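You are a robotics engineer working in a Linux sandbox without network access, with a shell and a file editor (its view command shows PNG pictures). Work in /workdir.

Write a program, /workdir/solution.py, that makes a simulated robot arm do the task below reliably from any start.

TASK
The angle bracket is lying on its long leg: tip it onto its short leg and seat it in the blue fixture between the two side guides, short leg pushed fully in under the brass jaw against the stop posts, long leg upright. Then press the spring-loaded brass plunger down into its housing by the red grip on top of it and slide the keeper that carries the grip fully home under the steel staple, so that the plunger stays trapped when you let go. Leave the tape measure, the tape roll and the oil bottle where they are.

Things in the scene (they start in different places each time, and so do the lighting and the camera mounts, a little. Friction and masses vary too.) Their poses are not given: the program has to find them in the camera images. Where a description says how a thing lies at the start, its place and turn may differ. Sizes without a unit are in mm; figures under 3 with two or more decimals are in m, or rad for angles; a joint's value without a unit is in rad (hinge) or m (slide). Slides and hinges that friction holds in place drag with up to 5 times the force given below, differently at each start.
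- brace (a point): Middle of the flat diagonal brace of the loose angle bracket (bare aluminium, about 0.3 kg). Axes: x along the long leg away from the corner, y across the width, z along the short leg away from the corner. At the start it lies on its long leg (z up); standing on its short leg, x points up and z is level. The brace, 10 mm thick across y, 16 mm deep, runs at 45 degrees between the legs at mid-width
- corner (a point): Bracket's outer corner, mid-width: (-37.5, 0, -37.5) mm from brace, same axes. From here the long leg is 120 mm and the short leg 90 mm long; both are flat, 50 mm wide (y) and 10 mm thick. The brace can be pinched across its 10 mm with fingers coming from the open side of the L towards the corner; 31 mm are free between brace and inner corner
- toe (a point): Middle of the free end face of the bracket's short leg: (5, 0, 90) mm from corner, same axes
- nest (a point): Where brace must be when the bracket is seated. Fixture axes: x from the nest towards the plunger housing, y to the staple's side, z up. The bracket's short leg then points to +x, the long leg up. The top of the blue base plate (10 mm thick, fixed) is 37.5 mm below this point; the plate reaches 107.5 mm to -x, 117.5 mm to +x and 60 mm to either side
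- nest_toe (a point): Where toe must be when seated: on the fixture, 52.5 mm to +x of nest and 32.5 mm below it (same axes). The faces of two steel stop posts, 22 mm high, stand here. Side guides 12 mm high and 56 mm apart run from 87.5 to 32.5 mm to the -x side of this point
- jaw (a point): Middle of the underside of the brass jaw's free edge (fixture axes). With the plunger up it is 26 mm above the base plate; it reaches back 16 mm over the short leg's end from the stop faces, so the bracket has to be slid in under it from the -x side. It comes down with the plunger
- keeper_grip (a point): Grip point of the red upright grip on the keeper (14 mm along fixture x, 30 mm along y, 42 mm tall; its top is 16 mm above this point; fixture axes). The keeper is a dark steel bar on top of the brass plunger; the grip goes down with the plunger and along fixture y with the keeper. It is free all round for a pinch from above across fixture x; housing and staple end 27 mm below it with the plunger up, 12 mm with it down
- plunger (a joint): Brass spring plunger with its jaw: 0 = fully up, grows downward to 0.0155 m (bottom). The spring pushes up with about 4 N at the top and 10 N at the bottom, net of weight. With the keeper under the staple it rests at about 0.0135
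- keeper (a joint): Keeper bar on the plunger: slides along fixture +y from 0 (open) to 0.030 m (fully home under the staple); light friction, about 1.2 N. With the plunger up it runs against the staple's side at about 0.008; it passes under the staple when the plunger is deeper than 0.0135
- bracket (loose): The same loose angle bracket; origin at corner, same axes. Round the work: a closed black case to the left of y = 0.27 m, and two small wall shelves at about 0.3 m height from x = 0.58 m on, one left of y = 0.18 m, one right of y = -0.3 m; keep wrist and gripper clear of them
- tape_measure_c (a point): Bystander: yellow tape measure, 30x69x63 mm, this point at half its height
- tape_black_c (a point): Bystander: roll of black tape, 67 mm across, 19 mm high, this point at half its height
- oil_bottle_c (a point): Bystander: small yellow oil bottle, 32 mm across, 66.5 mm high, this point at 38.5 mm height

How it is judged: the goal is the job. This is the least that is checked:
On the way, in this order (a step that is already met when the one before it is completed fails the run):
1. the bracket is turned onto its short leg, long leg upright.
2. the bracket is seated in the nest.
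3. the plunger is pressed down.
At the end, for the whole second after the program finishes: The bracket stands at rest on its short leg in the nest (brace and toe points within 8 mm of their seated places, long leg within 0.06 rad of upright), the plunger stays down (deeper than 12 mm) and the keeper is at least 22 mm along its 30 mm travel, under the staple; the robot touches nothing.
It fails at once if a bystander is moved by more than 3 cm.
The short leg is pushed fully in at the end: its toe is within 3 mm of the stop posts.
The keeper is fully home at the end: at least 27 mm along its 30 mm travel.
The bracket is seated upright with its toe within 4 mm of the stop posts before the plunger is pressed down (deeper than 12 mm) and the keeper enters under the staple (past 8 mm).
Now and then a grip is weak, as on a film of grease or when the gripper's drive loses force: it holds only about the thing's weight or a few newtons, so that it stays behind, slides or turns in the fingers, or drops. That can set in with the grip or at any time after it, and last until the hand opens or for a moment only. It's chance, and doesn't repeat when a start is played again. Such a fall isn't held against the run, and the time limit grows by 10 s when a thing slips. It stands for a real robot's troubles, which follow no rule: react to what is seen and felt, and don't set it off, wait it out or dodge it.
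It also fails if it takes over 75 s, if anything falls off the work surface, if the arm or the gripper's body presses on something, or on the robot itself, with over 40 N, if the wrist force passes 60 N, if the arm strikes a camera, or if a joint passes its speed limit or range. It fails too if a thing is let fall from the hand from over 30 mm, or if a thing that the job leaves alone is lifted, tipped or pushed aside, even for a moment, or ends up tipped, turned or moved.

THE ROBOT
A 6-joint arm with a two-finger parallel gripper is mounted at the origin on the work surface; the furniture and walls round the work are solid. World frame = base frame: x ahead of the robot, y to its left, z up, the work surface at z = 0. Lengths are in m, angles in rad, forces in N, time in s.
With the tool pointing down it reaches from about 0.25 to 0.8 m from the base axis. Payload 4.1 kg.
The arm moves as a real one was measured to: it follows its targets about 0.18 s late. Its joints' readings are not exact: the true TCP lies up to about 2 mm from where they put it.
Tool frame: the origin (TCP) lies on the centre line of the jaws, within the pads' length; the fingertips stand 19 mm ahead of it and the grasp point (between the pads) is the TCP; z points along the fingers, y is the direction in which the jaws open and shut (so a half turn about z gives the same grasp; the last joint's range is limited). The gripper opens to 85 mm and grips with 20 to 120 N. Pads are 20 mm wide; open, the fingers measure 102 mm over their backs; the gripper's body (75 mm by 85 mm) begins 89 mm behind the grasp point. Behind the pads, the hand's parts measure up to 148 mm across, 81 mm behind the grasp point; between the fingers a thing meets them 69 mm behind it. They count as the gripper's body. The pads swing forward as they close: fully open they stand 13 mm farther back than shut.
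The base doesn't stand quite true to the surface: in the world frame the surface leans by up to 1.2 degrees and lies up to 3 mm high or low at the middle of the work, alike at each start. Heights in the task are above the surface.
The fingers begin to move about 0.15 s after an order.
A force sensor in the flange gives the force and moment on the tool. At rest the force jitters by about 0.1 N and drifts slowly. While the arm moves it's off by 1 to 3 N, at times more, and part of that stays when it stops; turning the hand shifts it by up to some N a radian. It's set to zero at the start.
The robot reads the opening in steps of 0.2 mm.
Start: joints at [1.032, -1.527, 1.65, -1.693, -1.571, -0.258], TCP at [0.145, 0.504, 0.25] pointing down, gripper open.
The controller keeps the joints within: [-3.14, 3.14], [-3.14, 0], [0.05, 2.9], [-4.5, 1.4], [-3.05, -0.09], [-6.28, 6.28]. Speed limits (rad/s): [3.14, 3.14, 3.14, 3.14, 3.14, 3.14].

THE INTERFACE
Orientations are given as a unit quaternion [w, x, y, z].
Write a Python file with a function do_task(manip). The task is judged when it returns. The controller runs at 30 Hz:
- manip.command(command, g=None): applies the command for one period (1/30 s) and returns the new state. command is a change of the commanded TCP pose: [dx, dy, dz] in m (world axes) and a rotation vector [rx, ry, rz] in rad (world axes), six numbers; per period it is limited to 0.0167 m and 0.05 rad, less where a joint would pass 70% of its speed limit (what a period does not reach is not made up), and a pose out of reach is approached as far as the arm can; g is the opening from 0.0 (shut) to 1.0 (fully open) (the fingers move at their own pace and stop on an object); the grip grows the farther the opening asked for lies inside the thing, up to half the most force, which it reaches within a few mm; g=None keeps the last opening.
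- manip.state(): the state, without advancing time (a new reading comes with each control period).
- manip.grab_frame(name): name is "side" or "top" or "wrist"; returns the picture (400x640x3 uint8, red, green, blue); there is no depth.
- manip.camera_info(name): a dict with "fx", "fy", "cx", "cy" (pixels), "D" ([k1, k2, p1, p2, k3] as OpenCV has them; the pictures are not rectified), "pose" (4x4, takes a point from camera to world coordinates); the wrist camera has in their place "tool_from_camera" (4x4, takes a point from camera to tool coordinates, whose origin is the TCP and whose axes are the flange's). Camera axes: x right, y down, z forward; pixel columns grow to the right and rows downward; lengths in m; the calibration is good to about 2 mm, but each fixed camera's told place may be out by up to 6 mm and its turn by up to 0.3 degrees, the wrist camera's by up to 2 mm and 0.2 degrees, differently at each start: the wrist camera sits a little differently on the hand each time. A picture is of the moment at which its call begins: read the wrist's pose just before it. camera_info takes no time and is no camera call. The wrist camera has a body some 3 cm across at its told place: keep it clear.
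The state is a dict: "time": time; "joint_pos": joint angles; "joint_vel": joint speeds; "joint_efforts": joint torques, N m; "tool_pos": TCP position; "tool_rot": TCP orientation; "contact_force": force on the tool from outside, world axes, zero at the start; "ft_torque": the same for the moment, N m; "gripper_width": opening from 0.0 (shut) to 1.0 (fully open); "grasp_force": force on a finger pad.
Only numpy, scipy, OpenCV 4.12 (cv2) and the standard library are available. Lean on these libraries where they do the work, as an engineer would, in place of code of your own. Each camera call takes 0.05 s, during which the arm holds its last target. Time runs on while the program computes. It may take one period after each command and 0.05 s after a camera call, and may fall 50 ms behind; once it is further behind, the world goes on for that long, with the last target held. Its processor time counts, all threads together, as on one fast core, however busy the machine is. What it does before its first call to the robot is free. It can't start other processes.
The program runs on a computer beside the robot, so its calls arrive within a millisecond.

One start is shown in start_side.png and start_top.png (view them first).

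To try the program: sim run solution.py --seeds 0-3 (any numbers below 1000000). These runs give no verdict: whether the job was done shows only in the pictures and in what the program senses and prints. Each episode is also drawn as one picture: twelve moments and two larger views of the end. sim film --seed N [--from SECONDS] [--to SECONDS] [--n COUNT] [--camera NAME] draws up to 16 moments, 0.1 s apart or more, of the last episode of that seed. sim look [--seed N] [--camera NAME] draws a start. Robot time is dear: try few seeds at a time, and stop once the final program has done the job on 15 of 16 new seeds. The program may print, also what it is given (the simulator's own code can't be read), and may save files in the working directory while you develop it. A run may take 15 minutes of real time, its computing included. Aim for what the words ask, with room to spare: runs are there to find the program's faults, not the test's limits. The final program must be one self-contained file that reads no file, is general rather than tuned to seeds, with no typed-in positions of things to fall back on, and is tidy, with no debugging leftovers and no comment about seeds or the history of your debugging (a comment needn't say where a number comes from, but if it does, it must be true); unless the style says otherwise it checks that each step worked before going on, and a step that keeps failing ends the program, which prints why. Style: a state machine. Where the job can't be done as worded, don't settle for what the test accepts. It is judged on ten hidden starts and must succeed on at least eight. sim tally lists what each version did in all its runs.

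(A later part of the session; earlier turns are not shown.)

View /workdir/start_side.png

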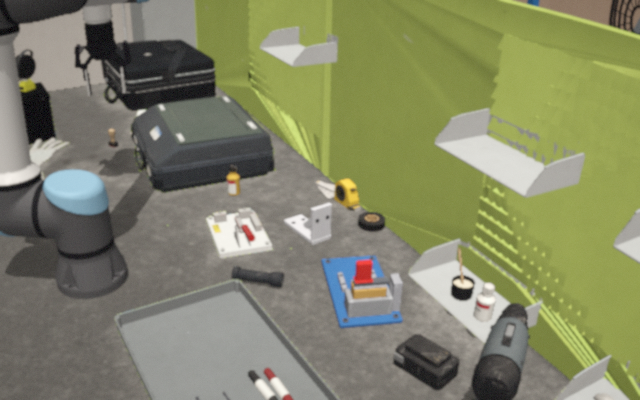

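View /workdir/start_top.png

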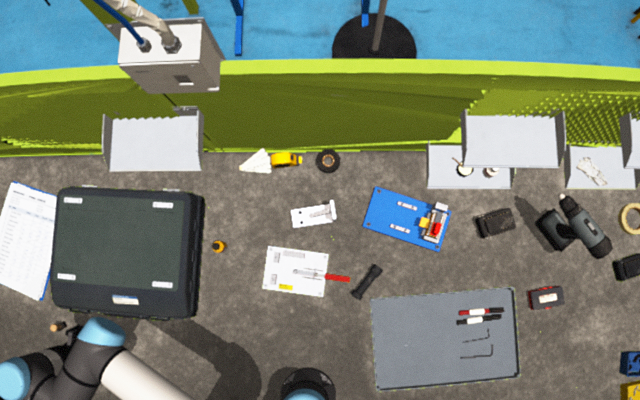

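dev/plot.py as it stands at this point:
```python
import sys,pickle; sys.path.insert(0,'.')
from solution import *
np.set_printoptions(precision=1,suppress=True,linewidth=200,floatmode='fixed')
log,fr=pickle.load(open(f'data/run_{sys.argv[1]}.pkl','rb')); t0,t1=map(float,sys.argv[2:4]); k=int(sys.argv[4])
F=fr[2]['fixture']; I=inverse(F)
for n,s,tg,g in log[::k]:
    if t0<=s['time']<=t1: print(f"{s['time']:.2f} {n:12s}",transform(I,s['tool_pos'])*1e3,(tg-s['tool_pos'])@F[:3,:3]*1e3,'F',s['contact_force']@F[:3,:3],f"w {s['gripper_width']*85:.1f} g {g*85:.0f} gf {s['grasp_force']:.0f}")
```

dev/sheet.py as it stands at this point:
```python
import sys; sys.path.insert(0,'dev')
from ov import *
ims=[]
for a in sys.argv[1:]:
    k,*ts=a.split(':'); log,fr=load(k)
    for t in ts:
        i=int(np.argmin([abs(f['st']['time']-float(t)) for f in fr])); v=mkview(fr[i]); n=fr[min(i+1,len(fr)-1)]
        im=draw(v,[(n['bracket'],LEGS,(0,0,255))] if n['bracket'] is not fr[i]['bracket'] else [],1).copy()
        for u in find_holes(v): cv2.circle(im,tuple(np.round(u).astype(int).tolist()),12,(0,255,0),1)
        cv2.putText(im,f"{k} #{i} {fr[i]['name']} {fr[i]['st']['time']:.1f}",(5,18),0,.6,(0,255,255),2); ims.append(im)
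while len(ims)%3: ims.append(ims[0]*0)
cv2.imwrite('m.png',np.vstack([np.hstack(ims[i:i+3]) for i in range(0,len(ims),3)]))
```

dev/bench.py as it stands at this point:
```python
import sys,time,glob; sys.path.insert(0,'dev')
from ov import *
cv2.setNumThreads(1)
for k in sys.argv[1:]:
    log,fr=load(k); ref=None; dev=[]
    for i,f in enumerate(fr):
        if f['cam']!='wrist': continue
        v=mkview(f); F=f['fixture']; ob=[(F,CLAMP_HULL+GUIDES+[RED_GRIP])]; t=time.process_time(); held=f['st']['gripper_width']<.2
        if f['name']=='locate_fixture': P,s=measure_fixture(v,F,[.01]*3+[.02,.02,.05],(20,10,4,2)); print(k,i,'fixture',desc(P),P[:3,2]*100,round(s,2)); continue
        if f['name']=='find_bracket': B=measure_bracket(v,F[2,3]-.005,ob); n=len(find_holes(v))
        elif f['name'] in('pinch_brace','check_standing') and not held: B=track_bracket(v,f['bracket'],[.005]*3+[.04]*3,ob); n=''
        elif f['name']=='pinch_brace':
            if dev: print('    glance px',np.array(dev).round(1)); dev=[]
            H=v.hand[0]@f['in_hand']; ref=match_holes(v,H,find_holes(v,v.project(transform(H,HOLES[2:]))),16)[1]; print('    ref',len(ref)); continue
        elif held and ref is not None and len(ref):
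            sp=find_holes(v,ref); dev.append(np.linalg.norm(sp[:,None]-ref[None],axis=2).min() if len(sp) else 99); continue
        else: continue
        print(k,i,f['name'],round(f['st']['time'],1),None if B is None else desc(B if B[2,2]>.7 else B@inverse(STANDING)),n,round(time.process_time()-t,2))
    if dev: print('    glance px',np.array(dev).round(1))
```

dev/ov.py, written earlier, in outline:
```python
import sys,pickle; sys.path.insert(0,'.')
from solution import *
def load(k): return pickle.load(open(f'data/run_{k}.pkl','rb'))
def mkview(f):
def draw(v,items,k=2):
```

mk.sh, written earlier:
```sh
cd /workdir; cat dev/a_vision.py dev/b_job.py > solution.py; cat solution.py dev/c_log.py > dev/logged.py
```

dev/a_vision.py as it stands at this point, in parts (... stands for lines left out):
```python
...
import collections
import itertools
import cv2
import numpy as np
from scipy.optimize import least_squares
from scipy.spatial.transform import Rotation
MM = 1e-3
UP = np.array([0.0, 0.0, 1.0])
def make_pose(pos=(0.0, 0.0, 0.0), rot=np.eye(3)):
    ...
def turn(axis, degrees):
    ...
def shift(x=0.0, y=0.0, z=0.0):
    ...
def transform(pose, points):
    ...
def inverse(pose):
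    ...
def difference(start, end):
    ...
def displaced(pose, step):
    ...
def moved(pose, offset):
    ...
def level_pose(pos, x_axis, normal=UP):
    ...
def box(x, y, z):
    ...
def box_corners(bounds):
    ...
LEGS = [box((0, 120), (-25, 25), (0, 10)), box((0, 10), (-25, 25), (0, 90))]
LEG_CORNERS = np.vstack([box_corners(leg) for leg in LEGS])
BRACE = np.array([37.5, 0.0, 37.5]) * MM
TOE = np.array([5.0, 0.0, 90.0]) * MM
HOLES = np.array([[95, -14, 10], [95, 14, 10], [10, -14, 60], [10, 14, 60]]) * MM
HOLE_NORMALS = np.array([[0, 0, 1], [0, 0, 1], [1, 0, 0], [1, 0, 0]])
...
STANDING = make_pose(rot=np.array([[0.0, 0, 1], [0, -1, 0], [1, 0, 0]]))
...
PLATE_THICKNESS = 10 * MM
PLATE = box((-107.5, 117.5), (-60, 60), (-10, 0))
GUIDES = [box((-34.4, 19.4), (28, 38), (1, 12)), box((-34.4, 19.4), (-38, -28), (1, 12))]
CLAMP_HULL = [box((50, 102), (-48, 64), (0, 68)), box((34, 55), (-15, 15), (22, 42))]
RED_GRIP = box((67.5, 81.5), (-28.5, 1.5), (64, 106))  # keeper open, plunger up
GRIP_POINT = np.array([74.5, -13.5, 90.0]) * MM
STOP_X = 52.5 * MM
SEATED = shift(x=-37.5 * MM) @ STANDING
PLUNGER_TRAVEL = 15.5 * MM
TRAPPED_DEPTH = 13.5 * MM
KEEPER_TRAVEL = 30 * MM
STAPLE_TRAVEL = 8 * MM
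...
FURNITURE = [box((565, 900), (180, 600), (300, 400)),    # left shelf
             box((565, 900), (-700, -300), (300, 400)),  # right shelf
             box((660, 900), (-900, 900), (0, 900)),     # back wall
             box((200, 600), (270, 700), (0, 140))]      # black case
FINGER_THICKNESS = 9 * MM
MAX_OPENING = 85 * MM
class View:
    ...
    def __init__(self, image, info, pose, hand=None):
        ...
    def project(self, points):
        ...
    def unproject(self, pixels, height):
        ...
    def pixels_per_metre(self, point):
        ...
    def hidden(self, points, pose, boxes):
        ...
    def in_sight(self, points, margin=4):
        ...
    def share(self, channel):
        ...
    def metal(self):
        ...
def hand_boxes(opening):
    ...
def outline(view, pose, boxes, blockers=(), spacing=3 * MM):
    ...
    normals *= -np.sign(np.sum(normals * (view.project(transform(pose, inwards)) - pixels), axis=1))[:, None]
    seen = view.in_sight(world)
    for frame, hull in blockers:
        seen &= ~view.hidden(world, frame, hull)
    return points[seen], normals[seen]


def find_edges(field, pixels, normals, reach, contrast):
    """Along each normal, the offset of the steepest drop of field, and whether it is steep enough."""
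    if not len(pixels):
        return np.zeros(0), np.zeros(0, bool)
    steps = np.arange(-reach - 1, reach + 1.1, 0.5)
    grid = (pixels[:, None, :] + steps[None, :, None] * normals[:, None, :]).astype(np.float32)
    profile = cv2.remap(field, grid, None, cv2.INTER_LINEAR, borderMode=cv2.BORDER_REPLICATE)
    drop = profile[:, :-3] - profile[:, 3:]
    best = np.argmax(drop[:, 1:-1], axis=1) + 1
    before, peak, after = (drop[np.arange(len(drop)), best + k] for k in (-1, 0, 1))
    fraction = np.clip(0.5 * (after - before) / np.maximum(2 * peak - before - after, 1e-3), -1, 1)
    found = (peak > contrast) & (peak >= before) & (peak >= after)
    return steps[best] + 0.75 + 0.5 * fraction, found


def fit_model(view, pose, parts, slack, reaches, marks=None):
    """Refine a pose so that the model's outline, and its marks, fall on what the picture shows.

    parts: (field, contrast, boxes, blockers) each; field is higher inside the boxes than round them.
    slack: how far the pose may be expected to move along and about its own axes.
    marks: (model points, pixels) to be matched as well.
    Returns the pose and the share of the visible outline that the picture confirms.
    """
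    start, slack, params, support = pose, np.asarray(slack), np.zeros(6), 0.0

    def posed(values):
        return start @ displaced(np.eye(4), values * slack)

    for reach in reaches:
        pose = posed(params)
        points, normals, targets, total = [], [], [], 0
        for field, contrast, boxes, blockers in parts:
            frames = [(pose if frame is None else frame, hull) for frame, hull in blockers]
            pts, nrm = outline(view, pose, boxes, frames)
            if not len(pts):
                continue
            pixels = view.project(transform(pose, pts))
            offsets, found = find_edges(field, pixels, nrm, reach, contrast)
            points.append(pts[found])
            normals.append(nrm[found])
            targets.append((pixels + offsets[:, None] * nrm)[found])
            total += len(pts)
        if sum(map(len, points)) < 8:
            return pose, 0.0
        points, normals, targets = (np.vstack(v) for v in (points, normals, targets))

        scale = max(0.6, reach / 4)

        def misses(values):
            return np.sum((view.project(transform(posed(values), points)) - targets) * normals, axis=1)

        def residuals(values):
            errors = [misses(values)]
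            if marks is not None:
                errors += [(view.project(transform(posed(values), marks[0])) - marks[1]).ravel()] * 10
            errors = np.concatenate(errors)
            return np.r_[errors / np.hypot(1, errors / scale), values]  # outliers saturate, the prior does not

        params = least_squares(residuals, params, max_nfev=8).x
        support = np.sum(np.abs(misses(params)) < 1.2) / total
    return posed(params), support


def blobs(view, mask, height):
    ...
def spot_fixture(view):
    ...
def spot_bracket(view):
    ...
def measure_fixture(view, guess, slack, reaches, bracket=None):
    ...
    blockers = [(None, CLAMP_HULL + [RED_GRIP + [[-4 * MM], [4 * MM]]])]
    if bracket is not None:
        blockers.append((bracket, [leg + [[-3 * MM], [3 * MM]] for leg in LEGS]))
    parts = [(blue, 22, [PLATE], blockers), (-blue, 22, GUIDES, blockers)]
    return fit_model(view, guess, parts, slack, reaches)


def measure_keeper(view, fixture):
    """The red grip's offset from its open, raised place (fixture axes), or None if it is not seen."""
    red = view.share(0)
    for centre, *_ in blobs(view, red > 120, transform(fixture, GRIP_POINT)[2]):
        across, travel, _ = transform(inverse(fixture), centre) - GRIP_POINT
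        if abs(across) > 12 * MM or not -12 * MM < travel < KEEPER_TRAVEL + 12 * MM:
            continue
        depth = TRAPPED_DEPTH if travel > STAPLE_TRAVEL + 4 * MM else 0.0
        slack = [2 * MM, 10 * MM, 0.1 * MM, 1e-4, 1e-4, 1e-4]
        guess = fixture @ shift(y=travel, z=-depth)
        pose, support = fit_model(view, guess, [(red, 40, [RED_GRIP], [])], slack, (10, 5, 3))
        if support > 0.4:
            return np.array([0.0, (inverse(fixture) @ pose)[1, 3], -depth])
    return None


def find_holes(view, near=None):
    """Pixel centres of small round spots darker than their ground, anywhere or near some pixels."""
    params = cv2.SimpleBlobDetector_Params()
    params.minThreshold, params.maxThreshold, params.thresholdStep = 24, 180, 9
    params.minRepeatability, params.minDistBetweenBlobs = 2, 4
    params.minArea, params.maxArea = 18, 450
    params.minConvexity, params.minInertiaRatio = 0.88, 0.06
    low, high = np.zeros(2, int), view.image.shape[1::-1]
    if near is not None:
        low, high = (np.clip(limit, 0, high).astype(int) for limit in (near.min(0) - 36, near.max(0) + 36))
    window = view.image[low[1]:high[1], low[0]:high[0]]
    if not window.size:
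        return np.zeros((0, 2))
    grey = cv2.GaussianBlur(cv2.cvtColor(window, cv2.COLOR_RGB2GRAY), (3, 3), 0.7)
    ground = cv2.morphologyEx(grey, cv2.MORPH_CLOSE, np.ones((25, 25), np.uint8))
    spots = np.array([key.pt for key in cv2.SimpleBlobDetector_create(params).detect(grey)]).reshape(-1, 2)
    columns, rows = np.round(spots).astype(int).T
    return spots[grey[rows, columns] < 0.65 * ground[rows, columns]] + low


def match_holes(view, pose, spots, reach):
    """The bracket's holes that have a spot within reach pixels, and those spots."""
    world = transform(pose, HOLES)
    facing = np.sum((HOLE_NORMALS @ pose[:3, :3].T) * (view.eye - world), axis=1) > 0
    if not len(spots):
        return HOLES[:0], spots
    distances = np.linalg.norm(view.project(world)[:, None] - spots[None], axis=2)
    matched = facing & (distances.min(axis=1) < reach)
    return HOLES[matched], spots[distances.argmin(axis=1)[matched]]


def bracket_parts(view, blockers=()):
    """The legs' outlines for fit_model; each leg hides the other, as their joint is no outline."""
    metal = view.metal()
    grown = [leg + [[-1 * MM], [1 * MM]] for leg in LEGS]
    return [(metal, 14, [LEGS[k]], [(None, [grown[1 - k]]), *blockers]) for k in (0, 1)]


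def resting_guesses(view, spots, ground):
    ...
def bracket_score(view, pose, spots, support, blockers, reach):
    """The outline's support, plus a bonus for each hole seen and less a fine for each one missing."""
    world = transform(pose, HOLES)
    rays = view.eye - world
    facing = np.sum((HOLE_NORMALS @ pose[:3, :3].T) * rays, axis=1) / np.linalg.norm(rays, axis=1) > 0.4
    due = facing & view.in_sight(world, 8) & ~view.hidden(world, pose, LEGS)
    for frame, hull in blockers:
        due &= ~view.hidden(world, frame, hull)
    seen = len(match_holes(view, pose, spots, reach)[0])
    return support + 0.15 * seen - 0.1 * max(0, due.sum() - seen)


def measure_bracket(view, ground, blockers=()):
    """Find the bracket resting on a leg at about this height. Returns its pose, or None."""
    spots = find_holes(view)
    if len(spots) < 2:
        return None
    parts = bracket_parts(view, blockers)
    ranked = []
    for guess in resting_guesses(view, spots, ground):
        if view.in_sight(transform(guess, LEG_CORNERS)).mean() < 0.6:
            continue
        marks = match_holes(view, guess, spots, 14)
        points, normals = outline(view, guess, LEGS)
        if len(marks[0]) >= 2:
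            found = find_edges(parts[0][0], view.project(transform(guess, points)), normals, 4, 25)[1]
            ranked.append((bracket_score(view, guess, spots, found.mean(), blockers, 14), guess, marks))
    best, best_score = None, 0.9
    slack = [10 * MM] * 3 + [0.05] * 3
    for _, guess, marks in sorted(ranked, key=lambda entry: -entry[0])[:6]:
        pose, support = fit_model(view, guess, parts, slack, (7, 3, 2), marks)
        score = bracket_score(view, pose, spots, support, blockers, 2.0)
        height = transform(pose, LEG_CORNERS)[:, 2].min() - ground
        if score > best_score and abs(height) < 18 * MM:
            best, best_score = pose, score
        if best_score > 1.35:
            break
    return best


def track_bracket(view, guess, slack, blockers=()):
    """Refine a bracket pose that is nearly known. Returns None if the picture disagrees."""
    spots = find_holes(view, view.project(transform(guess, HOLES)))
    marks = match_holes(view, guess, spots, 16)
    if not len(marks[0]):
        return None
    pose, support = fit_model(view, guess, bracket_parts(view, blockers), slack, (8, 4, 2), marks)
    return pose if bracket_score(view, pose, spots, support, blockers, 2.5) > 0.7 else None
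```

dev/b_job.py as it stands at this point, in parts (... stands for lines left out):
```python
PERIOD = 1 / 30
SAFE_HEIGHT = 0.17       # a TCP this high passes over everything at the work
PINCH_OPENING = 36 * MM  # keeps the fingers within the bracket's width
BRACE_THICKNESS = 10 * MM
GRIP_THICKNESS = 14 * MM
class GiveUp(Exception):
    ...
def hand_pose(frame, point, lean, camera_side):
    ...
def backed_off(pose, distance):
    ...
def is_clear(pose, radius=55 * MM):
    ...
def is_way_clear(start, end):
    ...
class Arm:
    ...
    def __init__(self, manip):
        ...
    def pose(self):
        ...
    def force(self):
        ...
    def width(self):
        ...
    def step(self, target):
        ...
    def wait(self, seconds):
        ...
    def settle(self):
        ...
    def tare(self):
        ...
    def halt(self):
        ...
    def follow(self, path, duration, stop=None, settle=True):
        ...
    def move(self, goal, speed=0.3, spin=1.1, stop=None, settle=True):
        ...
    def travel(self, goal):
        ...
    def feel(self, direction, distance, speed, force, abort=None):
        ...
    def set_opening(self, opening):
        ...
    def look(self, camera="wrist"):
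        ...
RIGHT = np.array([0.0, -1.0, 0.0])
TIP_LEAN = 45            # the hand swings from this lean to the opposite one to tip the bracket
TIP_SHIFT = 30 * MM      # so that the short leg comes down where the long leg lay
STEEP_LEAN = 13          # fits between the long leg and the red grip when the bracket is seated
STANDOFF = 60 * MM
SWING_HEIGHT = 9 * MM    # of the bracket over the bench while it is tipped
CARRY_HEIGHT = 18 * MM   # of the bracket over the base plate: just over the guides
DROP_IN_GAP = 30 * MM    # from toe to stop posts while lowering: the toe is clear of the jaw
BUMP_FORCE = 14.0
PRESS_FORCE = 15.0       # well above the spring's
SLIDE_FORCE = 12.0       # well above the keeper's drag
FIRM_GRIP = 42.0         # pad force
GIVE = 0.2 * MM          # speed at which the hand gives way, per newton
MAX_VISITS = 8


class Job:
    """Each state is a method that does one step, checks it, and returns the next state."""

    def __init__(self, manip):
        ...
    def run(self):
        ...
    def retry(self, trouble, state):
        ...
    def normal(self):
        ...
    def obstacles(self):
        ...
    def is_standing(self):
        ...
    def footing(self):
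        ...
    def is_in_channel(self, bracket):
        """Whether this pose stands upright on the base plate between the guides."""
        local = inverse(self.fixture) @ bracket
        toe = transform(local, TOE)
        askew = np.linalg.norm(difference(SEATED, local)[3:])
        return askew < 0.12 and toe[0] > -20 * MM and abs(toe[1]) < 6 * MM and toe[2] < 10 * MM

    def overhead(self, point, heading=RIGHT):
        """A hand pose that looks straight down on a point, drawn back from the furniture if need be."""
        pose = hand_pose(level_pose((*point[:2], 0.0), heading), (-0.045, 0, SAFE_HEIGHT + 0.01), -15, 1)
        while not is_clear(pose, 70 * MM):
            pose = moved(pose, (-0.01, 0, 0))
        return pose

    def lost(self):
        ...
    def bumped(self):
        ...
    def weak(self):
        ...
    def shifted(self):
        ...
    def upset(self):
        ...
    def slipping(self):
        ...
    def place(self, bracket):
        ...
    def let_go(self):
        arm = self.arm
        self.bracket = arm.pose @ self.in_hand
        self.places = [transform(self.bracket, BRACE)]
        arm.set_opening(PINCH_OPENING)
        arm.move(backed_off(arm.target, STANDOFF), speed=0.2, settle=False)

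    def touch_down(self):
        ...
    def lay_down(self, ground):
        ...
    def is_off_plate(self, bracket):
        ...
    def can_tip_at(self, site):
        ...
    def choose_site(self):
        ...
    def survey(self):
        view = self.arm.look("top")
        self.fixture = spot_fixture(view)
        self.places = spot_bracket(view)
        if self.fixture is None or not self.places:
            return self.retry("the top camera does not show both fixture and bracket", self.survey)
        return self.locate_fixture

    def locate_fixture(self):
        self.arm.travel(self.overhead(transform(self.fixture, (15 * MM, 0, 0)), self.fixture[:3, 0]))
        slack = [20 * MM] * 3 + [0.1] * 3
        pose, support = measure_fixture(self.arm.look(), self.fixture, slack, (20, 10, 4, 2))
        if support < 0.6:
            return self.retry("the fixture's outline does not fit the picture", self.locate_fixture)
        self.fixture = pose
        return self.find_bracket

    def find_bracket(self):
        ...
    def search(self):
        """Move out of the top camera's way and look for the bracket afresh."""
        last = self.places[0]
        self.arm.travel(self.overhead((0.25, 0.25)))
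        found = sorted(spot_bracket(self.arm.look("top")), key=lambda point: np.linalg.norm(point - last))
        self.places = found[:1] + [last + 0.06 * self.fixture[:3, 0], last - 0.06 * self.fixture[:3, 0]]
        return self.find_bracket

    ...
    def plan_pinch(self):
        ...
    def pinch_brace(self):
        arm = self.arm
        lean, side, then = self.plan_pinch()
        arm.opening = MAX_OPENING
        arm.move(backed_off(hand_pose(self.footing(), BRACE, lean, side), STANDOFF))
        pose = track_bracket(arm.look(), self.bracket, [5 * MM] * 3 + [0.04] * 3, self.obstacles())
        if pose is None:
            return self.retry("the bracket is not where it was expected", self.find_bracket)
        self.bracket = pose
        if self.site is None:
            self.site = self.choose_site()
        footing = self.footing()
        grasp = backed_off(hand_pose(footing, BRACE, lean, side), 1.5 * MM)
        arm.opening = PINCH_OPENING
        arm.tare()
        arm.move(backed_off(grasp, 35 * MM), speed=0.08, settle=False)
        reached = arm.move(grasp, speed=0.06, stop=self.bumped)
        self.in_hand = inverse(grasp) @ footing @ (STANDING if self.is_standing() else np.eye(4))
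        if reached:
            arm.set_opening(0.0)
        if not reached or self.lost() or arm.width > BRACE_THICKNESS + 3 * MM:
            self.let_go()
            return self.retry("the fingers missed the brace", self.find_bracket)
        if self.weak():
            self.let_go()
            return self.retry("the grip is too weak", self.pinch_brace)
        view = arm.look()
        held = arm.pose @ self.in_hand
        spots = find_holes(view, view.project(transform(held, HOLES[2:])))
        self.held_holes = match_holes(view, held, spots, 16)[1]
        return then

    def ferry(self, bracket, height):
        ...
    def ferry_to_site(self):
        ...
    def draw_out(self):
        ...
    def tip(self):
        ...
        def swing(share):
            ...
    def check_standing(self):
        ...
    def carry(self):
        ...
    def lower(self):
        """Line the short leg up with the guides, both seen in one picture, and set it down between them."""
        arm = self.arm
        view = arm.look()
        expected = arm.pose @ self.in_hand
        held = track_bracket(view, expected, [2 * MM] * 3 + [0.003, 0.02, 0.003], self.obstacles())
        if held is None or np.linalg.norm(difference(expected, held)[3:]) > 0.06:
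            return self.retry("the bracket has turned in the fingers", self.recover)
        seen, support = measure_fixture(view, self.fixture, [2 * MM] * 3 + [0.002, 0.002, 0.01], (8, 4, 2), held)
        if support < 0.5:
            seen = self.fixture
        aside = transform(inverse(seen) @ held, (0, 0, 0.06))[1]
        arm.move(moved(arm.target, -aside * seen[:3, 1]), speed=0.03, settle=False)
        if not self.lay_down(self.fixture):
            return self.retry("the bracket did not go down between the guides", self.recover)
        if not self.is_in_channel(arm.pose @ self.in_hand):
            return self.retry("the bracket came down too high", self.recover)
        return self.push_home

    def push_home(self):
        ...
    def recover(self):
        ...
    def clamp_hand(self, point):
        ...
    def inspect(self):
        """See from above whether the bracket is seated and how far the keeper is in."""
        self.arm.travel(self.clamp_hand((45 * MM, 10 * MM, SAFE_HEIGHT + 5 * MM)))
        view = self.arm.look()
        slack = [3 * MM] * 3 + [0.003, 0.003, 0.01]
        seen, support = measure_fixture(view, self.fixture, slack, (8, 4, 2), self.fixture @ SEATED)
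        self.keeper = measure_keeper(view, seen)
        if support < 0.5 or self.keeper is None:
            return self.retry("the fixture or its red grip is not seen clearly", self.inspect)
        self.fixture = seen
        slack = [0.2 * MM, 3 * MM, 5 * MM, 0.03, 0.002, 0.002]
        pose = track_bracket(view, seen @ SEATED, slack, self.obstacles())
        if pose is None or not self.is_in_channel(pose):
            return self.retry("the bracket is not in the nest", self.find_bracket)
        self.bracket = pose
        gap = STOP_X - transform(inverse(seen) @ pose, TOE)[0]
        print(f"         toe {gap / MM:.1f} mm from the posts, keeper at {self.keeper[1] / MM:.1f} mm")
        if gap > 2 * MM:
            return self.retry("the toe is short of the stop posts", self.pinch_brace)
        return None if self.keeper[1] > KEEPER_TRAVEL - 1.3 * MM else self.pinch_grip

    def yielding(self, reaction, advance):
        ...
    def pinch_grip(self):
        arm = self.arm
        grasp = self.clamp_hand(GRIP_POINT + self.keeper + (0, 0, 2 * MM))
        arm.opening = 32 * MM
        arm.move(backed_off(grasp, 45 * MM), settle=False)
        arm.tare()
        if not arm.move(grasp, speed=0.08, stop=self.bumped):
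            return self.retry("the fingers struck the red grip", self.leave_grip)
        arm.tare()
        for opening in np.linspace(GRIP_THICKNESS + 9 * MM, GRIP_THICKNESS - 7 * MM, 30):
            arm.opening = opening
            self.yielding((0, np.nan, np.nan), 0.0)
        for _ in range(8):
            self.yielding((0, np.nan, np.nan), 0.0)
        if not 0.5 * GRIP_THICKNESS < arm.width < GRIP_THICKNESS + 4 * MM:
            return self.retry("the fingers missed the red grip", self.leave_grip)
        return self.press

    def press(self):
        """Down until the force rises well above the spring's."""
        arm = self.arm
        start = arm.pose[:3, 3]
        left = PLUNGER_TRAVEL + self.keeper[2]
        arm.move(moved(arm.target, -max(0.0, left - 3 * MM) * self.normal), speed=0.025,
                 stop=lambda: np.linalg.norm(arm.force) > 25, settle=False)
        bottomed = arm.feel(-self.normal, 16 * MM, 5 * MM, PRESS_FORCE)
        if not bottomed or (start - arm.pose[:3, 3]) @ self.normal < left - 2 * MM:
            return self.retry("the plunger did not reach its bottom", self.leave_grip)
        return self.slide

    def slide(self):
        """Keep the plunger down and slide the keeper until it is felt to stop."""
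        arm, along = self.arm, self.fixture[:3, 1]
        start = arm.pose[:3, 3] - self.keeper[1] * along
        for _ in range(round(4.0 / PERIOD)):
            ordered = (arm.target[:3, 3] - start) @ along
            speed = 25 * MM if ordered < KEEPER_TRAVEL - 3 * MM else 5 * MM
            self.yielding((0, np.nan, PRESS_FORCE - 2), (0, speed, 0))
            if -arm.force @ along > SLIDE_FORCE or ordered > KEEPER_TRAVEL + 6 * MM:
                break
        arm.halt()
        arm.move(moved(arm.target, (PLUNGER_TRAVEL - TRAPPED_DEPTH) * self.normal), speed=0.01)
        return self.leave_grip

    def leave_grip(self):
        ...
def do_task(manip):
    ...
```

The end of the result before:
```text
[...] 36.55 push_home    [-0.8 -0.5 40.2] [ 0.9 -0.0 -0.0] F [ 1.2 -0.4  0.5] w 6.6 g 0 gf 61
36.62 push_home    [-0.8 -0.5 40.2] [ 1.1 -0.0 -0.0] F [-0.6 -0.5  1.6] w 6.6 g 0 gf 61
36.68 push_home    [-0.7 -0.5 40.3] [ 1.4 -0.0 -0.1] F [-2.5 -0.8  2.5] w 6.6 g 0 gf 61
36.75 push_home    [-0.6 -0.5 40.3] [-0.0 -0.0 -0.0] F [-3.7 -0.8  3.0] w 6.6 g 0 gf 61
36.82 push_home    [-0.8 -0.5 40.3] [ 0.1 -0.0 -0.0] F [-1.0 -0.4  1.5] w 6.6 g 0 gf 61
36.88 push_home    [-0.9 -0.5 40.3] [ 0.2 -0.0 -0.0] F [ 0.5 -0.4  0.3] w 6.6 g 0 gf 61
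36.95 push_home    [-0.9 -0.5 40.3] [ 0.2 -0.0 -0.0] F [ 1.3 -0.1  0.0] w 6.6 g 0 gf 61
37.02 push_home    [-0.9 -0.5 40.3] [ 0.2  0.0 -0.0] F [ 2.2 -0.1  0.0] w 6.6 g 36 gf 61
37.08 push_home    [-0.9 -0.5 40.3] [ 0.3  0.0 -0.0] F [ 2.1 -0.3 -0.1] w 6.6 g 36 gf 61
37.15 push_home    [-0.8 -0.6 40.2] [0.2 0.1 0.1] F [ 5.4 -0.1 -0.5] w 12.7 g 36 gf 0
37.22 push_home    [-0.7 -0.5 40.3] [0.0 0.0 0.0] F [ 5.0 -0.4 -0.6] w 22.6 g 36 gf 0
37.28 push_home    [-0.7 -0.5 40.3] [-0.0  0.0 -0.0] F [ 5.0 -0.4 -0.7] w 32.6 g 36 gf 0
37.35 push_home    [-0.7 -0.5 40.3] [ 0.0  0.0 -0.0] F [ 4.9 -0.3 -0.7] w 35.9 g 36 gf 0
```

```bash
cd /workdir; python3 dev/plot.py 369978 26.5 27.2 2; python3 dev/plot.py 519525 9.5 10.1 2; python3 dev/plot.py 457098 62.6 64.6 4;python3 dev/sheet.py 305423:22.5:23.9:25.6:30.2 814487:17:22.8; python3 dev/bench.py 305423 814487
```

View /workdir/m.png

```text
26.52 pinch_brace  [-246.9  -83.4   31.4] [ 0.0 -0.2 -0.2] F [-3.4  2.2  4.7] w 6.8 g 0 gf 61
26.59 pinch_brace  [-246.9  -83.4   31.4] [ 0.0 -0.2 -0.2] F [-3.5  2.2  4.9] w 6.8 g 0 gf 61
26.76 carry        [-246.9  -83.6   31.2] [-0.0 -0.1  0.0] F [-3.5  2.9  0.2] w 9.2 g 0 gf 15
26.82 carry        [-246.8  -83.6   31.3] [-0.0  0.0 -0.0] F [-3.8  2.8 -0.9] w 9.2 g 0 gf 15
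26.89 carry        [-246.9  -83.6   31.3] [ 0.0  0.1 -0.0] F [-3.9  2.6 -0.5] w 9.2 g 0 gf 15
26.96 carry        [-246.9  -83.6   31.3] [ 0.0  0.0 -0.0] F [-3.8  2.7 -0.1] w 9.2 g 0 gf 15
27.02 carry        [-246.9  -83.6   31.3] [ 0.0  0.0 -0.0] F [-3.6  2.4  0.2] w 9.2 g 0 gf 15
27.09 recover      [-246.9  -83.6   31.3] [0.0 0.0 0.0] F [-3.7  2.4  0.4] w 9.2 g 0 gf 15
27.16 recover      [-246.9  -83.6   31.3] [0.0 0.0 0.3] F [-4.0  2.6 -0.5] w 9.2 g 0 gf 15
9.55 pinch_brace  [-296.7 -129.0   24.0] [-0.0 -0.2 -0.2] F [ 1.7 -0.8  3.7] w 6.6 g 0 gf 63
9.67 draw_out     [-296.7 -129.0   24.0] [-0.0 -0.2 -0.2] F [ 1.6 -0.6  3.8] w 6.6 g 0 gf 63
9.78 draw_out     [-296.7 -129.0   24.0] [-0.0  0.0 -0.0] F [ 1.9 -0.2  1.9] w 6.6 g 0 gf 63
9.85 draw_out     [-296.7 -129.0   24.0] [-0.0  0.0 -0.0] F [ 1.7 -0.4  1.5] w 6.6 g 0 gf 63
9.92 draw_out     [-296.7 -129.0   24.1] [-0.0  0.0 -0.0] F [ 1.8 -0.7  1.4] w 6.6 g 0 gf 63
9.98 draw_out     [-296.7 -129.0   24.1] [-0.0 -0.0 -0.0] F [ 1.9 -0.8  1.5] w 6.6 g 0 gf 63
10.05 recover      [-296.7 -129.0   24.1] [-0.0 -0.0  0.0] F [ 1.8 -0.9  1.2] w 6.6 g 0 gf 63
62.62 push_home    [-1.5 -2.5 42.6] [1.2 0.1 0.2] F [-3.8 -4.8 -2.3] w 6.8 g 0 gf 61
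62.76 push_home    [-0.4 -2.5 42.6] [1.2 0.1 0.2] F [-3.4 -4.4 -2.3] w 6.8 g 0 gf 61
62.89 push_home    [ 0.4 -2.4 42.6] [1.5 0.1 0.2] F [-7.6 -4.2 -0.2] w 6.8 g 0 gf 61
63.02 push_home    [ 0.5 -2.3 42.6] [-0.0 -0.1 -0.0] F [-10.2  -3.6   1.4] w 6.8 g 0 gf 62
63.16 push_home    [ 0.3 -2.4 42.6] [ 0.2 -0.0  0.0] F [-7.1 -3.8  0.2] w 6.8 g 0 gf 61
63.29 push_home    [ 0.2 -2.4 42.5] [ 0.3 -0.0 -0.2] F [-6.3 -3.8 -0.1] w 6.8 g 0 gf 61
63.42 push_home    [ 0.1 -2.3 42.2] [ 0.1 -0.1  0.2] F [-7.7 -4.3  3.5] w 6.8 g 0 gf 62
63.56 push_home    [ 0.1 -2.3 42.3] [ 0.1 -0.0  0.1] F [-5.6 -4.3  1.1] w 6.8 g 0 gf 62
63.69 push_home    [ 0.1 -2.4 42.4] [ 0.1 -0.0  0.0] F [-4.7 -4.1  0.5] w 6.8 g 0 gf 62
63.83 push_home    [ 0.2 -2.4 42.4] [0.7 0.0 0.0] F [-6.1 -4.4  1.2] w 6.8 g 0 gf 62
63.96 push_home    [ 0.4 -2.3 42.4] [ 1.1 -0.0 -0.0] F [-9.2 -4.6  2.9] w 6.8 g 0 gf 62
64.09 push_home    [ 0.5 -2.3 42.5] [-0.1 -0.0 -0.0] F [-12.1  -4.4   4.8] w 6.8 g 0 gf 62
64.22 push_home    [ 0.3 -2.3 42.5] [ 0.2 -0.0 -0.0] F [-7.6 -4.3  2.2] w 6.8 g 0 gf 62
64.36 push_home    [ 0.2 -2.3 42.4] [ 0.3 -0.0 -0.0] F [-6.7 -4.6  1.6] w 6.8 g 36 gf 62
64.49 push_home    [ 0.3 -2.3 42.4] [0.2 0.0 0.0] F [-3.3 -4.6  0.4] w 12.7 g 36 gf 0
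305423 1 fixture [ 444.78 -297.8     1.49    0.04    0.3  -124.8 ] [ -0.36  -0.39 100.  ] 0.97
305423 2 find_bracket 6.0 [526.2  -66.78  -7.87  -0.18  -1.94  80.34] 13 0.12
305423 3 pinch_brace 7.2 [527.54 -67.69  -7.01  -0.43  -2.15  80.33]  0.08
    ref 2
305423 9 pinch_brace 14.8 [507.5  -69.31  -6.46  -0.88  -1.89  90.  ]  0.08
    glance px [0.  0.1 0.1 0.1]
    ref 2
305423 19 check_standing 22.6 [507.86  36.89   1.24  -0.27   2.38 -90.23]  0.08
305423 20 pinch_brace 24.0 None  0.08
305423 21 find_bracket 25.9 None 10 0.41
305423 23 find_bracket 30.4 [507.93  34.01  -4.13   0.51   0.68 -90.48] 9 0.36
305423 24 pinch_brace 32.0 [507.83  34.91  -4.2    0.55  -1.06 -90.51]  0.07
    glance px [0.  0.1 0.2 0.2 0.2 0.2 0.6 0.3]
    ref 2
    glance px [0.  0.1 0.1 0.1 0.1 0.1 0.1 0.1 0.1 0.1]
814487 1 fixture [ 465.9  -301.63    2.68    0.08    0.5  -117.88] [ -0.53  -0.7  100.  ] 0.98
814487 2 find_bracket 5.7 [498.35 -84.08  -6.1   -0.89  -1.38 103.94] 7 0.11
814487 3 pinch_brace 7.3 [500.21 -85.45  -5.16  -1.06  -1.01 104.13]  0.08
    ref 2
814487 15 check_standing 15.7 [487.03  17.62   0.66   0.03   2.41 -89.91]  0.08
814487 16 pinch_brace 17.2 [486.43  16.87  -1.75   0.23   0.46 -89.79]  0.07
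    glance px [0.  0.2 0.2 0.2 0.2 0.1 0.2 0.3 0.4 0.6]
    ref 2
814487 28 find_bracket 28.6 [ 496.63 -243.9     3.54    0.09    0.82 -118.25] 10 0.52
814487 29 pinch_brace 30.5 [ 496.9  -244.99    4.87   -0.16    0.2  -118.21]  0.08
    glance px [0.  0.3 0.8 2.2 2.2 2.1 2.1 2.1 2.1 2.1]
    ref 2
814487 32 pinch_brace 43.2 [ 485.92 -268.83    5.63   -0.14    1.6  -118.25]  0.08
    ref 1
```

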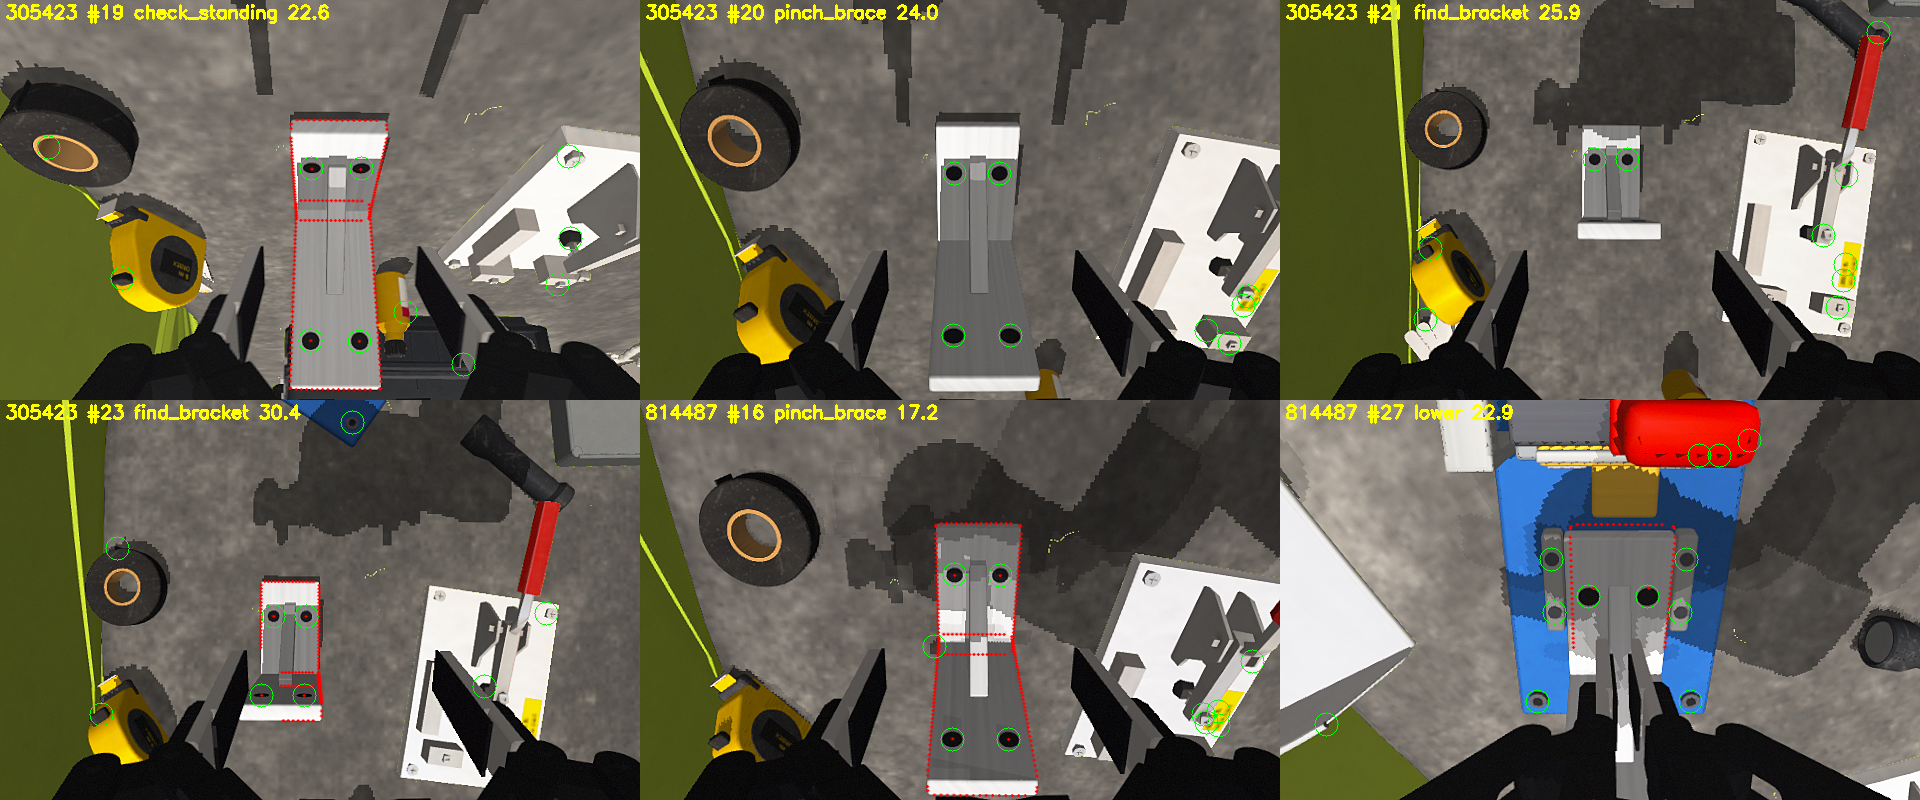

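```bash
cd /workdir; python3 - <<'E'
s=open('dev/a_vision.py').read()
a=s.index("def measure_keeper"); b=s.index("def find_holes")
s=s[:a]+'''def measure_keeper(view, fixture):
    """The red grip's offset from its open, raised place (fixture axes), or None if it is not seen.

    It can only be far along its travel if it is trapped low under the staple.
    """
    red = view.share(0) > 110
    for depth, most in ((0.0, STAPLE_TRAVEL + 1.5 * MM), (TRAPPED_DEPTH, KEEPER_TRAVEL + 5 * MM)):
        middle = GRIP_POINT + (0, 0, RED_OUTLINE_RISE - depth)
        for centre, _, length, _ in blobs(view, red, transform(fixture, middle)[2]):
            across, travel, _ = transform(inverse(fixture), centre) - middle
            if abs(across) < 8 * MM and -5 * MM < travel < most and 32 * MM < length < 50 * MM:
                return np.array([0.0, travel, -depth])
    return None


'''+s[b:]
s=s.replace("STOP_X = ","RED_OUTLINE_RISE = 4.5 * MM  # seen from above, the grip's outline is centred this far over the grip point\nSTOP_X = ")
s=s.replace('''def find_edges(field, pixels, normals, reach, contrast):
    """Along each normal, the offset of the steepest drop of field, and whether it is steep enough."""''','''def find_edges(field, pixels, normals, reach, contrast):
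    """Along each normal, the offset of the steepest step in field, and whether it is steep enough.

    The field should drop outwards; a rise, as from a shaded part to the lit bench, counts for less.
    """''')
s=s.replace('''    drop = profile[:, :-3] - profile[:, 3:]
''','''    drop = profile[:, :-3] - profile[:, 3:]
    drop = np.maximum(drop, -0.6 * drop)
''')
s=s.replace('''    for reach in reaches:
        pose = posed(params)
''','''    def mark_misses(values):
        return (view.project(transform(posed(values), marks[0])) - marks[1]).ravel()

    if marks is not None:
        params = least_squares(lambda values: np.r_[2 * mark_misses(values), values], params, max_nfev=8).x
    for reach in reaches:
        pose = posed(params)
''').replace("errors += [(view.project(transform(posed(values), marks[0])) - marks[1]).ravel()] * 10","errors += [mark_misses(values)] * 10")
a=s.index("def match_holes"); b=s.index("def bracket_parts")
s=s[:a]+'''def hole_aspects(view, pose):
    """For each hole, the cosine between its axis and the line of sight."""
    rays = view.eye - transform(pose, HOLES)
    return np.sum((HOLE_NORMALS @ pose[:3, :3].T) * rays, axis=1) / np.linalg.norm(rays, axis=1)


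def match_holes(view, pose, spots, reach, least_aspect=0.1):
    """The bracket's holes that have a spot within reach pixels, and those spots."""
    if not len(spots):
        return HOLES[:0], spots
    distances = np.linalg.norm(view.project(transform(pose, HOLES))[:, None] - spots[None], axis=2)
    matched = (hole_aspects(view, pose) > least_aspect) & (distances.min(axis=1) < reach)
    return HOLES[matched], spots[distances.argmin(axis=1)[matched]]


'''+s[b:]
s=s.replace('''    rays = view.eye - world
    facing = np.sum((HOLE_NORMALS @ pose[:3, :3].T) * rays, axis=1) / np.linalg.norm(rays, axis=1) > 0.4
    due = facing & view''','''    due = (hole_aspects(view, pose) > 0.4) & view''')
s=s.replace("slack, (8, 4, 2), marks)","slack, (5, 3, 2), marks)").replace("slack, (7, 3, 2), marks)","slack, (6, 3, 2), marks)")
open('dev/a_vision.py','w').write(s)

s=open('dev/b_job.py').read()
a=s.index("    def overhead"); b=s.index("        while not is_clear")
s=s[:a]+'''    def overhead(self, point, slant=0.0):
        """A hand pose that looks down on a point, slant degrees from its left, drawn back from the furniture."""
        aside = 45 * MM + 3 * MM * slant
        pose = hand_pose(level_pose((*point[:2], 0.0), RIGHT), (-aside, 0, SAFE_HEIGHT + 0.01), -15 - slant, 1)
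'''+s[b:]
s=s.replace("self.overhead(transform(self.fixture, (15 * MM, 0, 0)), self.fixture[:3, 0])","self.overhead(self.fixture[:3, 3], slant=22)")
s=s.replace('''    def locate_fixture(self):
''','''    def locate_fixture(self):
        """Measure the fixture from a slant, which shows how the bench leans."""
''')
s=s.replace("match_holes(view, held, spots, 16)[1]","match_holes(view, held, spots, 16, least_aspect=0.35)[1]")
s=s.replace("self.places = [transform(self.bracket, BRACE)]","self.places = [transform(self.bracket, BRACE) + offset * RIGHT for offset in (0.03, -0.05)]")
s=s.replace("self.places = found[:1] + [last + 0.06 * self.fixture[:3, 0], last - 0.06 * self.fixture[:3, 0]]","self.places = found[:2] + [last + 0.05 * RIGHT]")
s=s.replace("toe[2] < 10 * MM","toe[2] < 12 * MM")
s=s.replace("measure_fixture(view, self.fixture, [2 * MM] * 3 + [0.002, 0.002, 0.01], (8, 4, 2), held)","measure_fixture(view, self.fixture, FIXTURE_SLACK, (8, 4, 2), held)")
s=s.replace('''        slack = [3 * MM] * 3 + [0.003, 0.003, 0.01]
        seen, support = measure_fixture(view, self.fixture, slack,''','''        seen, support = measure_fixture(view, self.fixture, FIXTURE_SLACK,''')
s=s.replace("MAX_VISITS = 8","FIXTURE_SLACK = [5 * MM] * 3 + [0.04] * 3\nMAX_VISITS = 8")
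s=s.replace("slack = [0.2 * MM, 3 * MM, 5 * MM, 0.03, 0.002, 0.002]","slack = [0.2 * MM, 3 * MM, 5 * MM, 0.03, 0.03, 0.03]")
s=s.replace("gap > 2 * MM","gap > 2.2 * MM").replace("KEEPER_TRAVEL - 1.3 * MM","KEEPER_TRAVEL - 1.8 * MM")
s=s.replace('''            return self.retry("the fingers missed the red grip", self.leave_grip)
''','''            return self.retry("the fingers missed the red grip", self.leave_grip)
''')
a=s.index("    def press(self)"); b=s.index("    def slide(self)")
s=s[:a]+'''    def press(self):
        """Down until the force rises well above the spring's."""
        arm = self.arm
        start = arm.pose[:3, 3]
        left = PLUNGER_TRAVEL + self.keeper[2]
        arm.move(moved(arm.target, -max(0.0, left - 3 * MM) * self.normal), speed=0.016,
                 stop=lambda: arm.force @ self.normal > PRESS_FORCE or self.weak(), settle=False)
        bottomed = arm.feel(-self.normal, 16 * MM, 5 * MM, PRESS_FORCE, self.weak)
        short = (start - arm.pose[:3, 3]) @ self.normal < left - 2 * MM
        maybe_trapped = self.keeper[1] > STAPLE_TRAVEL / 2
        if not bottomed or (short and not maybe_trapped):
            return self.retry("the plunger did not reach its bottom", self.leave_grip)
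        return self.slide

'''+s[b:]
s=s.replace("or ordered > KEEPER_TRAVEL + 6 * MM:","or ordered > KEEPER_TRAVEL + 6 * MM or self.weak():")
s=s.replace("start = arm.pose[:3, 3] - self.keeper[1] * along","start = arm.target[:3, 3] - self.keeper[1] * along")
s=s.replace("KEEPER_TRAVEL - 3 * MM else 5 * MM","KEEPER_TRAVEL - 2.5 * MM else 5 * MM")
open('dev/b_job.py','w').write(s)
E
sh dev/mk.sh; python3 dev/bench.py 305423 814487 457098 519525 369978 748315 579667| grep -v fixture | grep -v "ref 2"; cat > dev/ins.py <<'E'
import sys; sys.path.insert(0,'dev')
from ov import *
for k in sys.argv[1:]:
    log,fr=load(k); last=-9
    for f in [f for f in fr if f['name']=='inspect']:
        if f['st']['time']-last<2: last=f['st']['time']; continue
        last=f['st']['time']; v=mkview(f); F,s=measure_fixture(v,f['fixture'],FIXTURE_SLACK,(8,4,2),f['fixture']@SEATED)
        B=track_bracket(v,F@SEATED,[.2*MM,3*MM,5*MM,.03,.03,.03],[(F,CLAMP_HULL+GUIDES+[RED_GRIP])])
        print(k,round(last),measure_keeper(v,F)*1e3,'gap',round(52.5-transform(inverse(F)@B,TOE)[0]*1e3,1),F[:2,2]*57.3)
E
python3 dev/ins.py 262118 305423 814487 457098 519525 369978 748315 579667
```

```text
305423 2 find_bracket 6.0 [526.19 -66.77  -7.84  -0.17  -1.93  80.32] 13 0.14
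305423 3 pinch_brace 7.2 [527.54 -67.69  -7.04  -0.42  -2.17  80.33]  0.1
305423 9 pinch_brace 14.8 [507.5  -69.32  -6.46  -0.88  -1.88  90.  ]  0.1
    glance px [0.  0.1 0.1 0.1]
305423 19 check_standing 22.6 [507.9   36.88   1.23  -0.26   2.37 -90.26]  0.09
305423 20 pinch_brace 24.0 [507.93  34.94  -2.2    0.27   0.27 -90.68]  0.08
305423 21 find_bracket 25.9 [506.49  34.02  -6.27   0.54  -0.06 -90.31] 10 0.54
305423 23 find_bracket 30.4 [507.82  34.01  -3.87   0.5    0.71 -90.4 ] 9 0.11
305423 24 pinch_brace 32.0 [508.01  34.75  -1.73   0.26   0.32 -90.62]  0.09
    glance px [0.  0.1 0.2 0.2 0.2 0.2 0.6 0.3]
    glance px [0.  0.1 0.1 0.1 0.1 0.1 0.1 0.1 0.1 0.1]
814487 2 find_bracket 5.7 [498.31 -84.03  -6.75  -0.71  -1.55 103.95] 7 0.12
814487 3 pinch_brace 7.3 [500.29 -85.44  -4.6   -1.03  -0.69 104.17]  0.09
814487 15 check_standing 15.7 [487.17  17.62   0.67   0.1    2.42 -90.02]  0.1
814487 16 pinch_brace 17.2 [486.57  16.87  -1.36   0.24   0.72 -89.92]  0.09
    glance px [0.  0.2 0.2 0.2 0.2 0.1 0.2 0.3 0.4 0.6]
814487 28 find_bracket 28.6 [ 496.62 -243.9     3.54    0.08    0.83 -118.24] 10 0.58
814487 29 pinch_brace 30.5 [ 496.89 -245.02    5.35   -0.18    0.48 -118.21]  0.09
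    glance px [0.  0.3 0.8 2.2 2.2 2.1 2.1 2.1 2.1 2.1]
814487 32 pinch_brace 43.2 [ 485.89 -268.79    5.52   -0.2     1.55 -118.2 ]  0.1
    ref 1
457098 2 find_bracket 5.5 [466.93 -77.98  -7.4   -0.38  -1.7   80.25] 9 0.69
457098 3 pinch_brace 7.0 [468.16 -77.8   -6.24  -0.37  -1.87  80.21]  0.1
    ref 0
457098 5 pinch_brace 15.7 [479.48 -81.41  -5.04  -0.89  -0.9   90.07]  0.1
457098 11 find_bracket 23.7 [479.   -52.62  -8.18  -0.81  -1.82  90.41] 7 0.42
457098 12 pinch_brace 25.3 [479.42 -55.48  -4.99  -0.96  -0.96  90.49]  0.14
    glance px [0.2 2.1 5.  5.1]
457098 24 check_standing 33.5 [479.84  27.66   0.75   0.02   2.27 -90.01]  0.12
457098 25 pinch_brace 34.9 [479.32  25.91  -3.65   0.2   -0.55 -90.  ]  0.14
    glance px [0.  0.  0.2 0.2 0.2 0.2 0.3 0.5 0.4 0.8]
457098 34 find_bracket 45.8 [ 478.54 -122.93    0.4     1.62   -2.38  -92.36] 9 0.59
457098 36 find_bracket 50.7 [ 478.66 -124.44   -5.83    0.01   -7.98  -92.77] 8 0.24
457098 37 find_bracket 51.8 [ 479.79 -123.71   -6.42    0.63   -8.13  -92.72] 12 0.2
457098 38 pinch_brace 53.1 [ 479.14 -124.65   -4.74    0.38   -9.02  -92.67]  0.09
    glance px [0.  0.3 0.3 0.3 0.3 0.3 0.3]
    glance px [0.1]
519525 2 find_bracket 5.9 [449.79 -17.67  -6.64  -0.18  -1.91  76.96] 12 0.13
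519525 3 pinch_brace 7.2 [450.41 -18.36  -4.92  -0.33  -2.03  76.88]  0.09
    ref 1
519525 6 find_bracket 13.7 [451.12 -17.52  -7.71  -0.35  -2.38  76.78] 18 0.14
519525 7 pinch_brace 14.9 [451.14 -18.48  -5.2   -0.2   -2.13  76.66]  0.09
    glance px [99]
    ref 0
519525 9 pinch_brace 22.5 [464.93 -20.15  -3.24  -0.95  -1.38  90.12]  0.09
519525 19 check_standing 30.5 [465.23  85.08   1.21   0.05   2.24 -90.07]  0.08
519525 20 pinch_brace 31.9 [464.51  84.62  -0.93   0.29   0.57 -89.9 ]  0.09
    glance px [0.  0.2 0.2 0.2 0.2 0.2 0.3 0.4]
519525 35 pinch_brace 50.6 [ 490.48 -269.02    5.82    0.12    0.96 -110.55]  0.08
    glance px [0.  0.2 0.3 0.3 0.3 0.3 0.2 0.2 0.2 0.2 0.2 0.2]
    ref 1
519525 38 pinch_brace 62.2 [ 491.36 -269.64    5.7     0.17    0.79 -110.65]  0.08
    ref 1
519525 41 pinch_brace 73.9 [ 491.83 -270.11    5.41    0.14    0.5  -110.36]  0.08
369978 2 find_bracket 5.6 [454.02 -86.08  -8.36  -0.42  -1.65  78.34] 8 0.11
369978 3 pinch_brace 7.2 [454.45 -87.19  -6.37  -0.47  -1.36  78.34]  0.09
    ref 0
369978 5 pinch_brace 14.6 [467.1  -89.89  -5.29  -0.88  -0.65  90.13]  0.08
369978 15 check_standing 22.7 [467.31  18.15  -1.66  -0.05   2.19 -90.05]  0.09
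369978 16 pinch_brace 24.2 [467.09  15.42  -4.68   0.35   0.18 -90.16]  0.08
    glance px [0.  0.1 0.1 0.2 0.1 0.1 0.2 0.4]
369978 19 find_bracket 31.4 [467.43  13.87  -6.51   0.71   0.34 -90.  ] 8 0.34
369978 20 pinch_brace 32.9 [468.31  15.23  -6.47   0.18  -1.05 -90.01]  0.08
    glance px [0.]
    glance px [0.  0.1 0.1 0.1 0.2 0.2 0.2 0.2 0.1 0.1]
748315 2 find_bracket 5.3 [504.2  -53.13  -6.    -0.7   -1.1  106.21] 11 0.11
748315 3 pinch_brace 7.2 [506.97 -54.37  -3.91  -1.16  -0.59 106.51]  0.08
748315 15 check_standing 15.9 [490.64  48.04  -1.01   0.03   2.45 -91.11]  0.08
748315 16 pinch_brace 17.3 [489.95  45.94  -2.64   0.23   0.51 -90.96]  0.08
    glance px [0.  0.1 0.1 0.1 0.1 0.2 0.2 0.2 0.2 0.3]
    glance px [0.  0.1 0.1 0.1 0.1 0.2 0.2 0.2 0.2]
579667 2 find_bracket 5.9 [531.05 -31.39  -4.42  -0.44  -1.76  80.17] 17 0.21
579667 3 pinch_brace 7.6 [531.68 -30.6   -4.33  -0.07  -1.91  80.07]  0.09
    ref 0
579667 5 pinch_brace 15.4 [512.65 -33.38  -3.46  -0.89  -1.32  90.18]  0.09
579667 15 check_standing 23.4 [512.68  74.29   1.98  -0.08   2.34 -89.69]  0.1
579667 16 pinch_brace 24.9 [512.34  72.68  -1.36   0.22  -0.35 -89.83]  0.1
    glance px [0.  0.3 0.3 0.4 0.4 0.3 0.4 0.5]
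579667 30 pinch_brace 43.3 [ 504.23 -270.56    6.08    0.02    0.63 -113.96]  0.09
    glance px [0.  0.4 0.4 0.4 0.4 0.4 0.4 0.4 0.4 0.4 0.3]
    ref 1
579667 33 pinch_brace 54.8 [ 504.74 -270.91    6.01    0.01    0.53 -114.13]  0.08
    ref 1
579667 36 pinch_brace 66.3 [ 505.23 -270.33    6.51    0.03    1.26 -114.09]  0.09
    ref 1
262118 44 [ 0.    2.89 -0.  ] gap 1.1 [-0.64 -1.2 ]
262118 54 [  0.    29.71 -13.5 ] gap 1.1 [-0.51 -1.13]
305423 48 [ 0.    2.13 -0.  ] gap 0.8 [-0.6  -1.39]
814487 41 [ 0.    2.06 -0.  ] gap 0.7 [-0.6  -1.21]
814487 52 [ 0.    2.02 -0.  ] gap 0.6 [-0.62 -1.31]
814487 62 [  0.    29.79 -13.5 ] gap 0.5 [-0.57 -1.19]
457098 68 [ 0.    1.41 -0.  ] gap 1.9 [-0.64 -1.  ]
457098 78 [  0.    29.61 -13.5 ] gap 1.9 [-0.47 -1.  ]
519525 48 [ 0.    4.01 -0.  ] gap 0.7 [-0.64 -0.82]
519525 60 [ 0.    3.45 -0.  ] gap 0.7 [-0.46 -1.07]
519525 71 [ 0.    3.34 -0.  ] gap 0.6 [-0.46 -1.02]
369978 48 [ 0.    1.25 -0.  ] gap 0.3 [-0.59 -0.93]
369978 61 [  0.    29.95 -13.5 ] gap 0.3 [-0.53 -1.06]
369978 68 [  0.    29.42 -13.5 ] gap 0.2 [-0.31 -0.88]
748315 33 [ 0.    3.54 -0.  ] gap 0.6 [-0.3  -0.86]
579667 41 [ 0.    4.29 -0.  ] gap 0.8 [-0.48 -1.07]
579667 52 [ 0.    3.89 -0.  ] gap 1.0 [-0.39 -1.34]
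579667 64 [ 0.    3.97 -0.  ] gap 0.8 [-0.39 -1.27]
```

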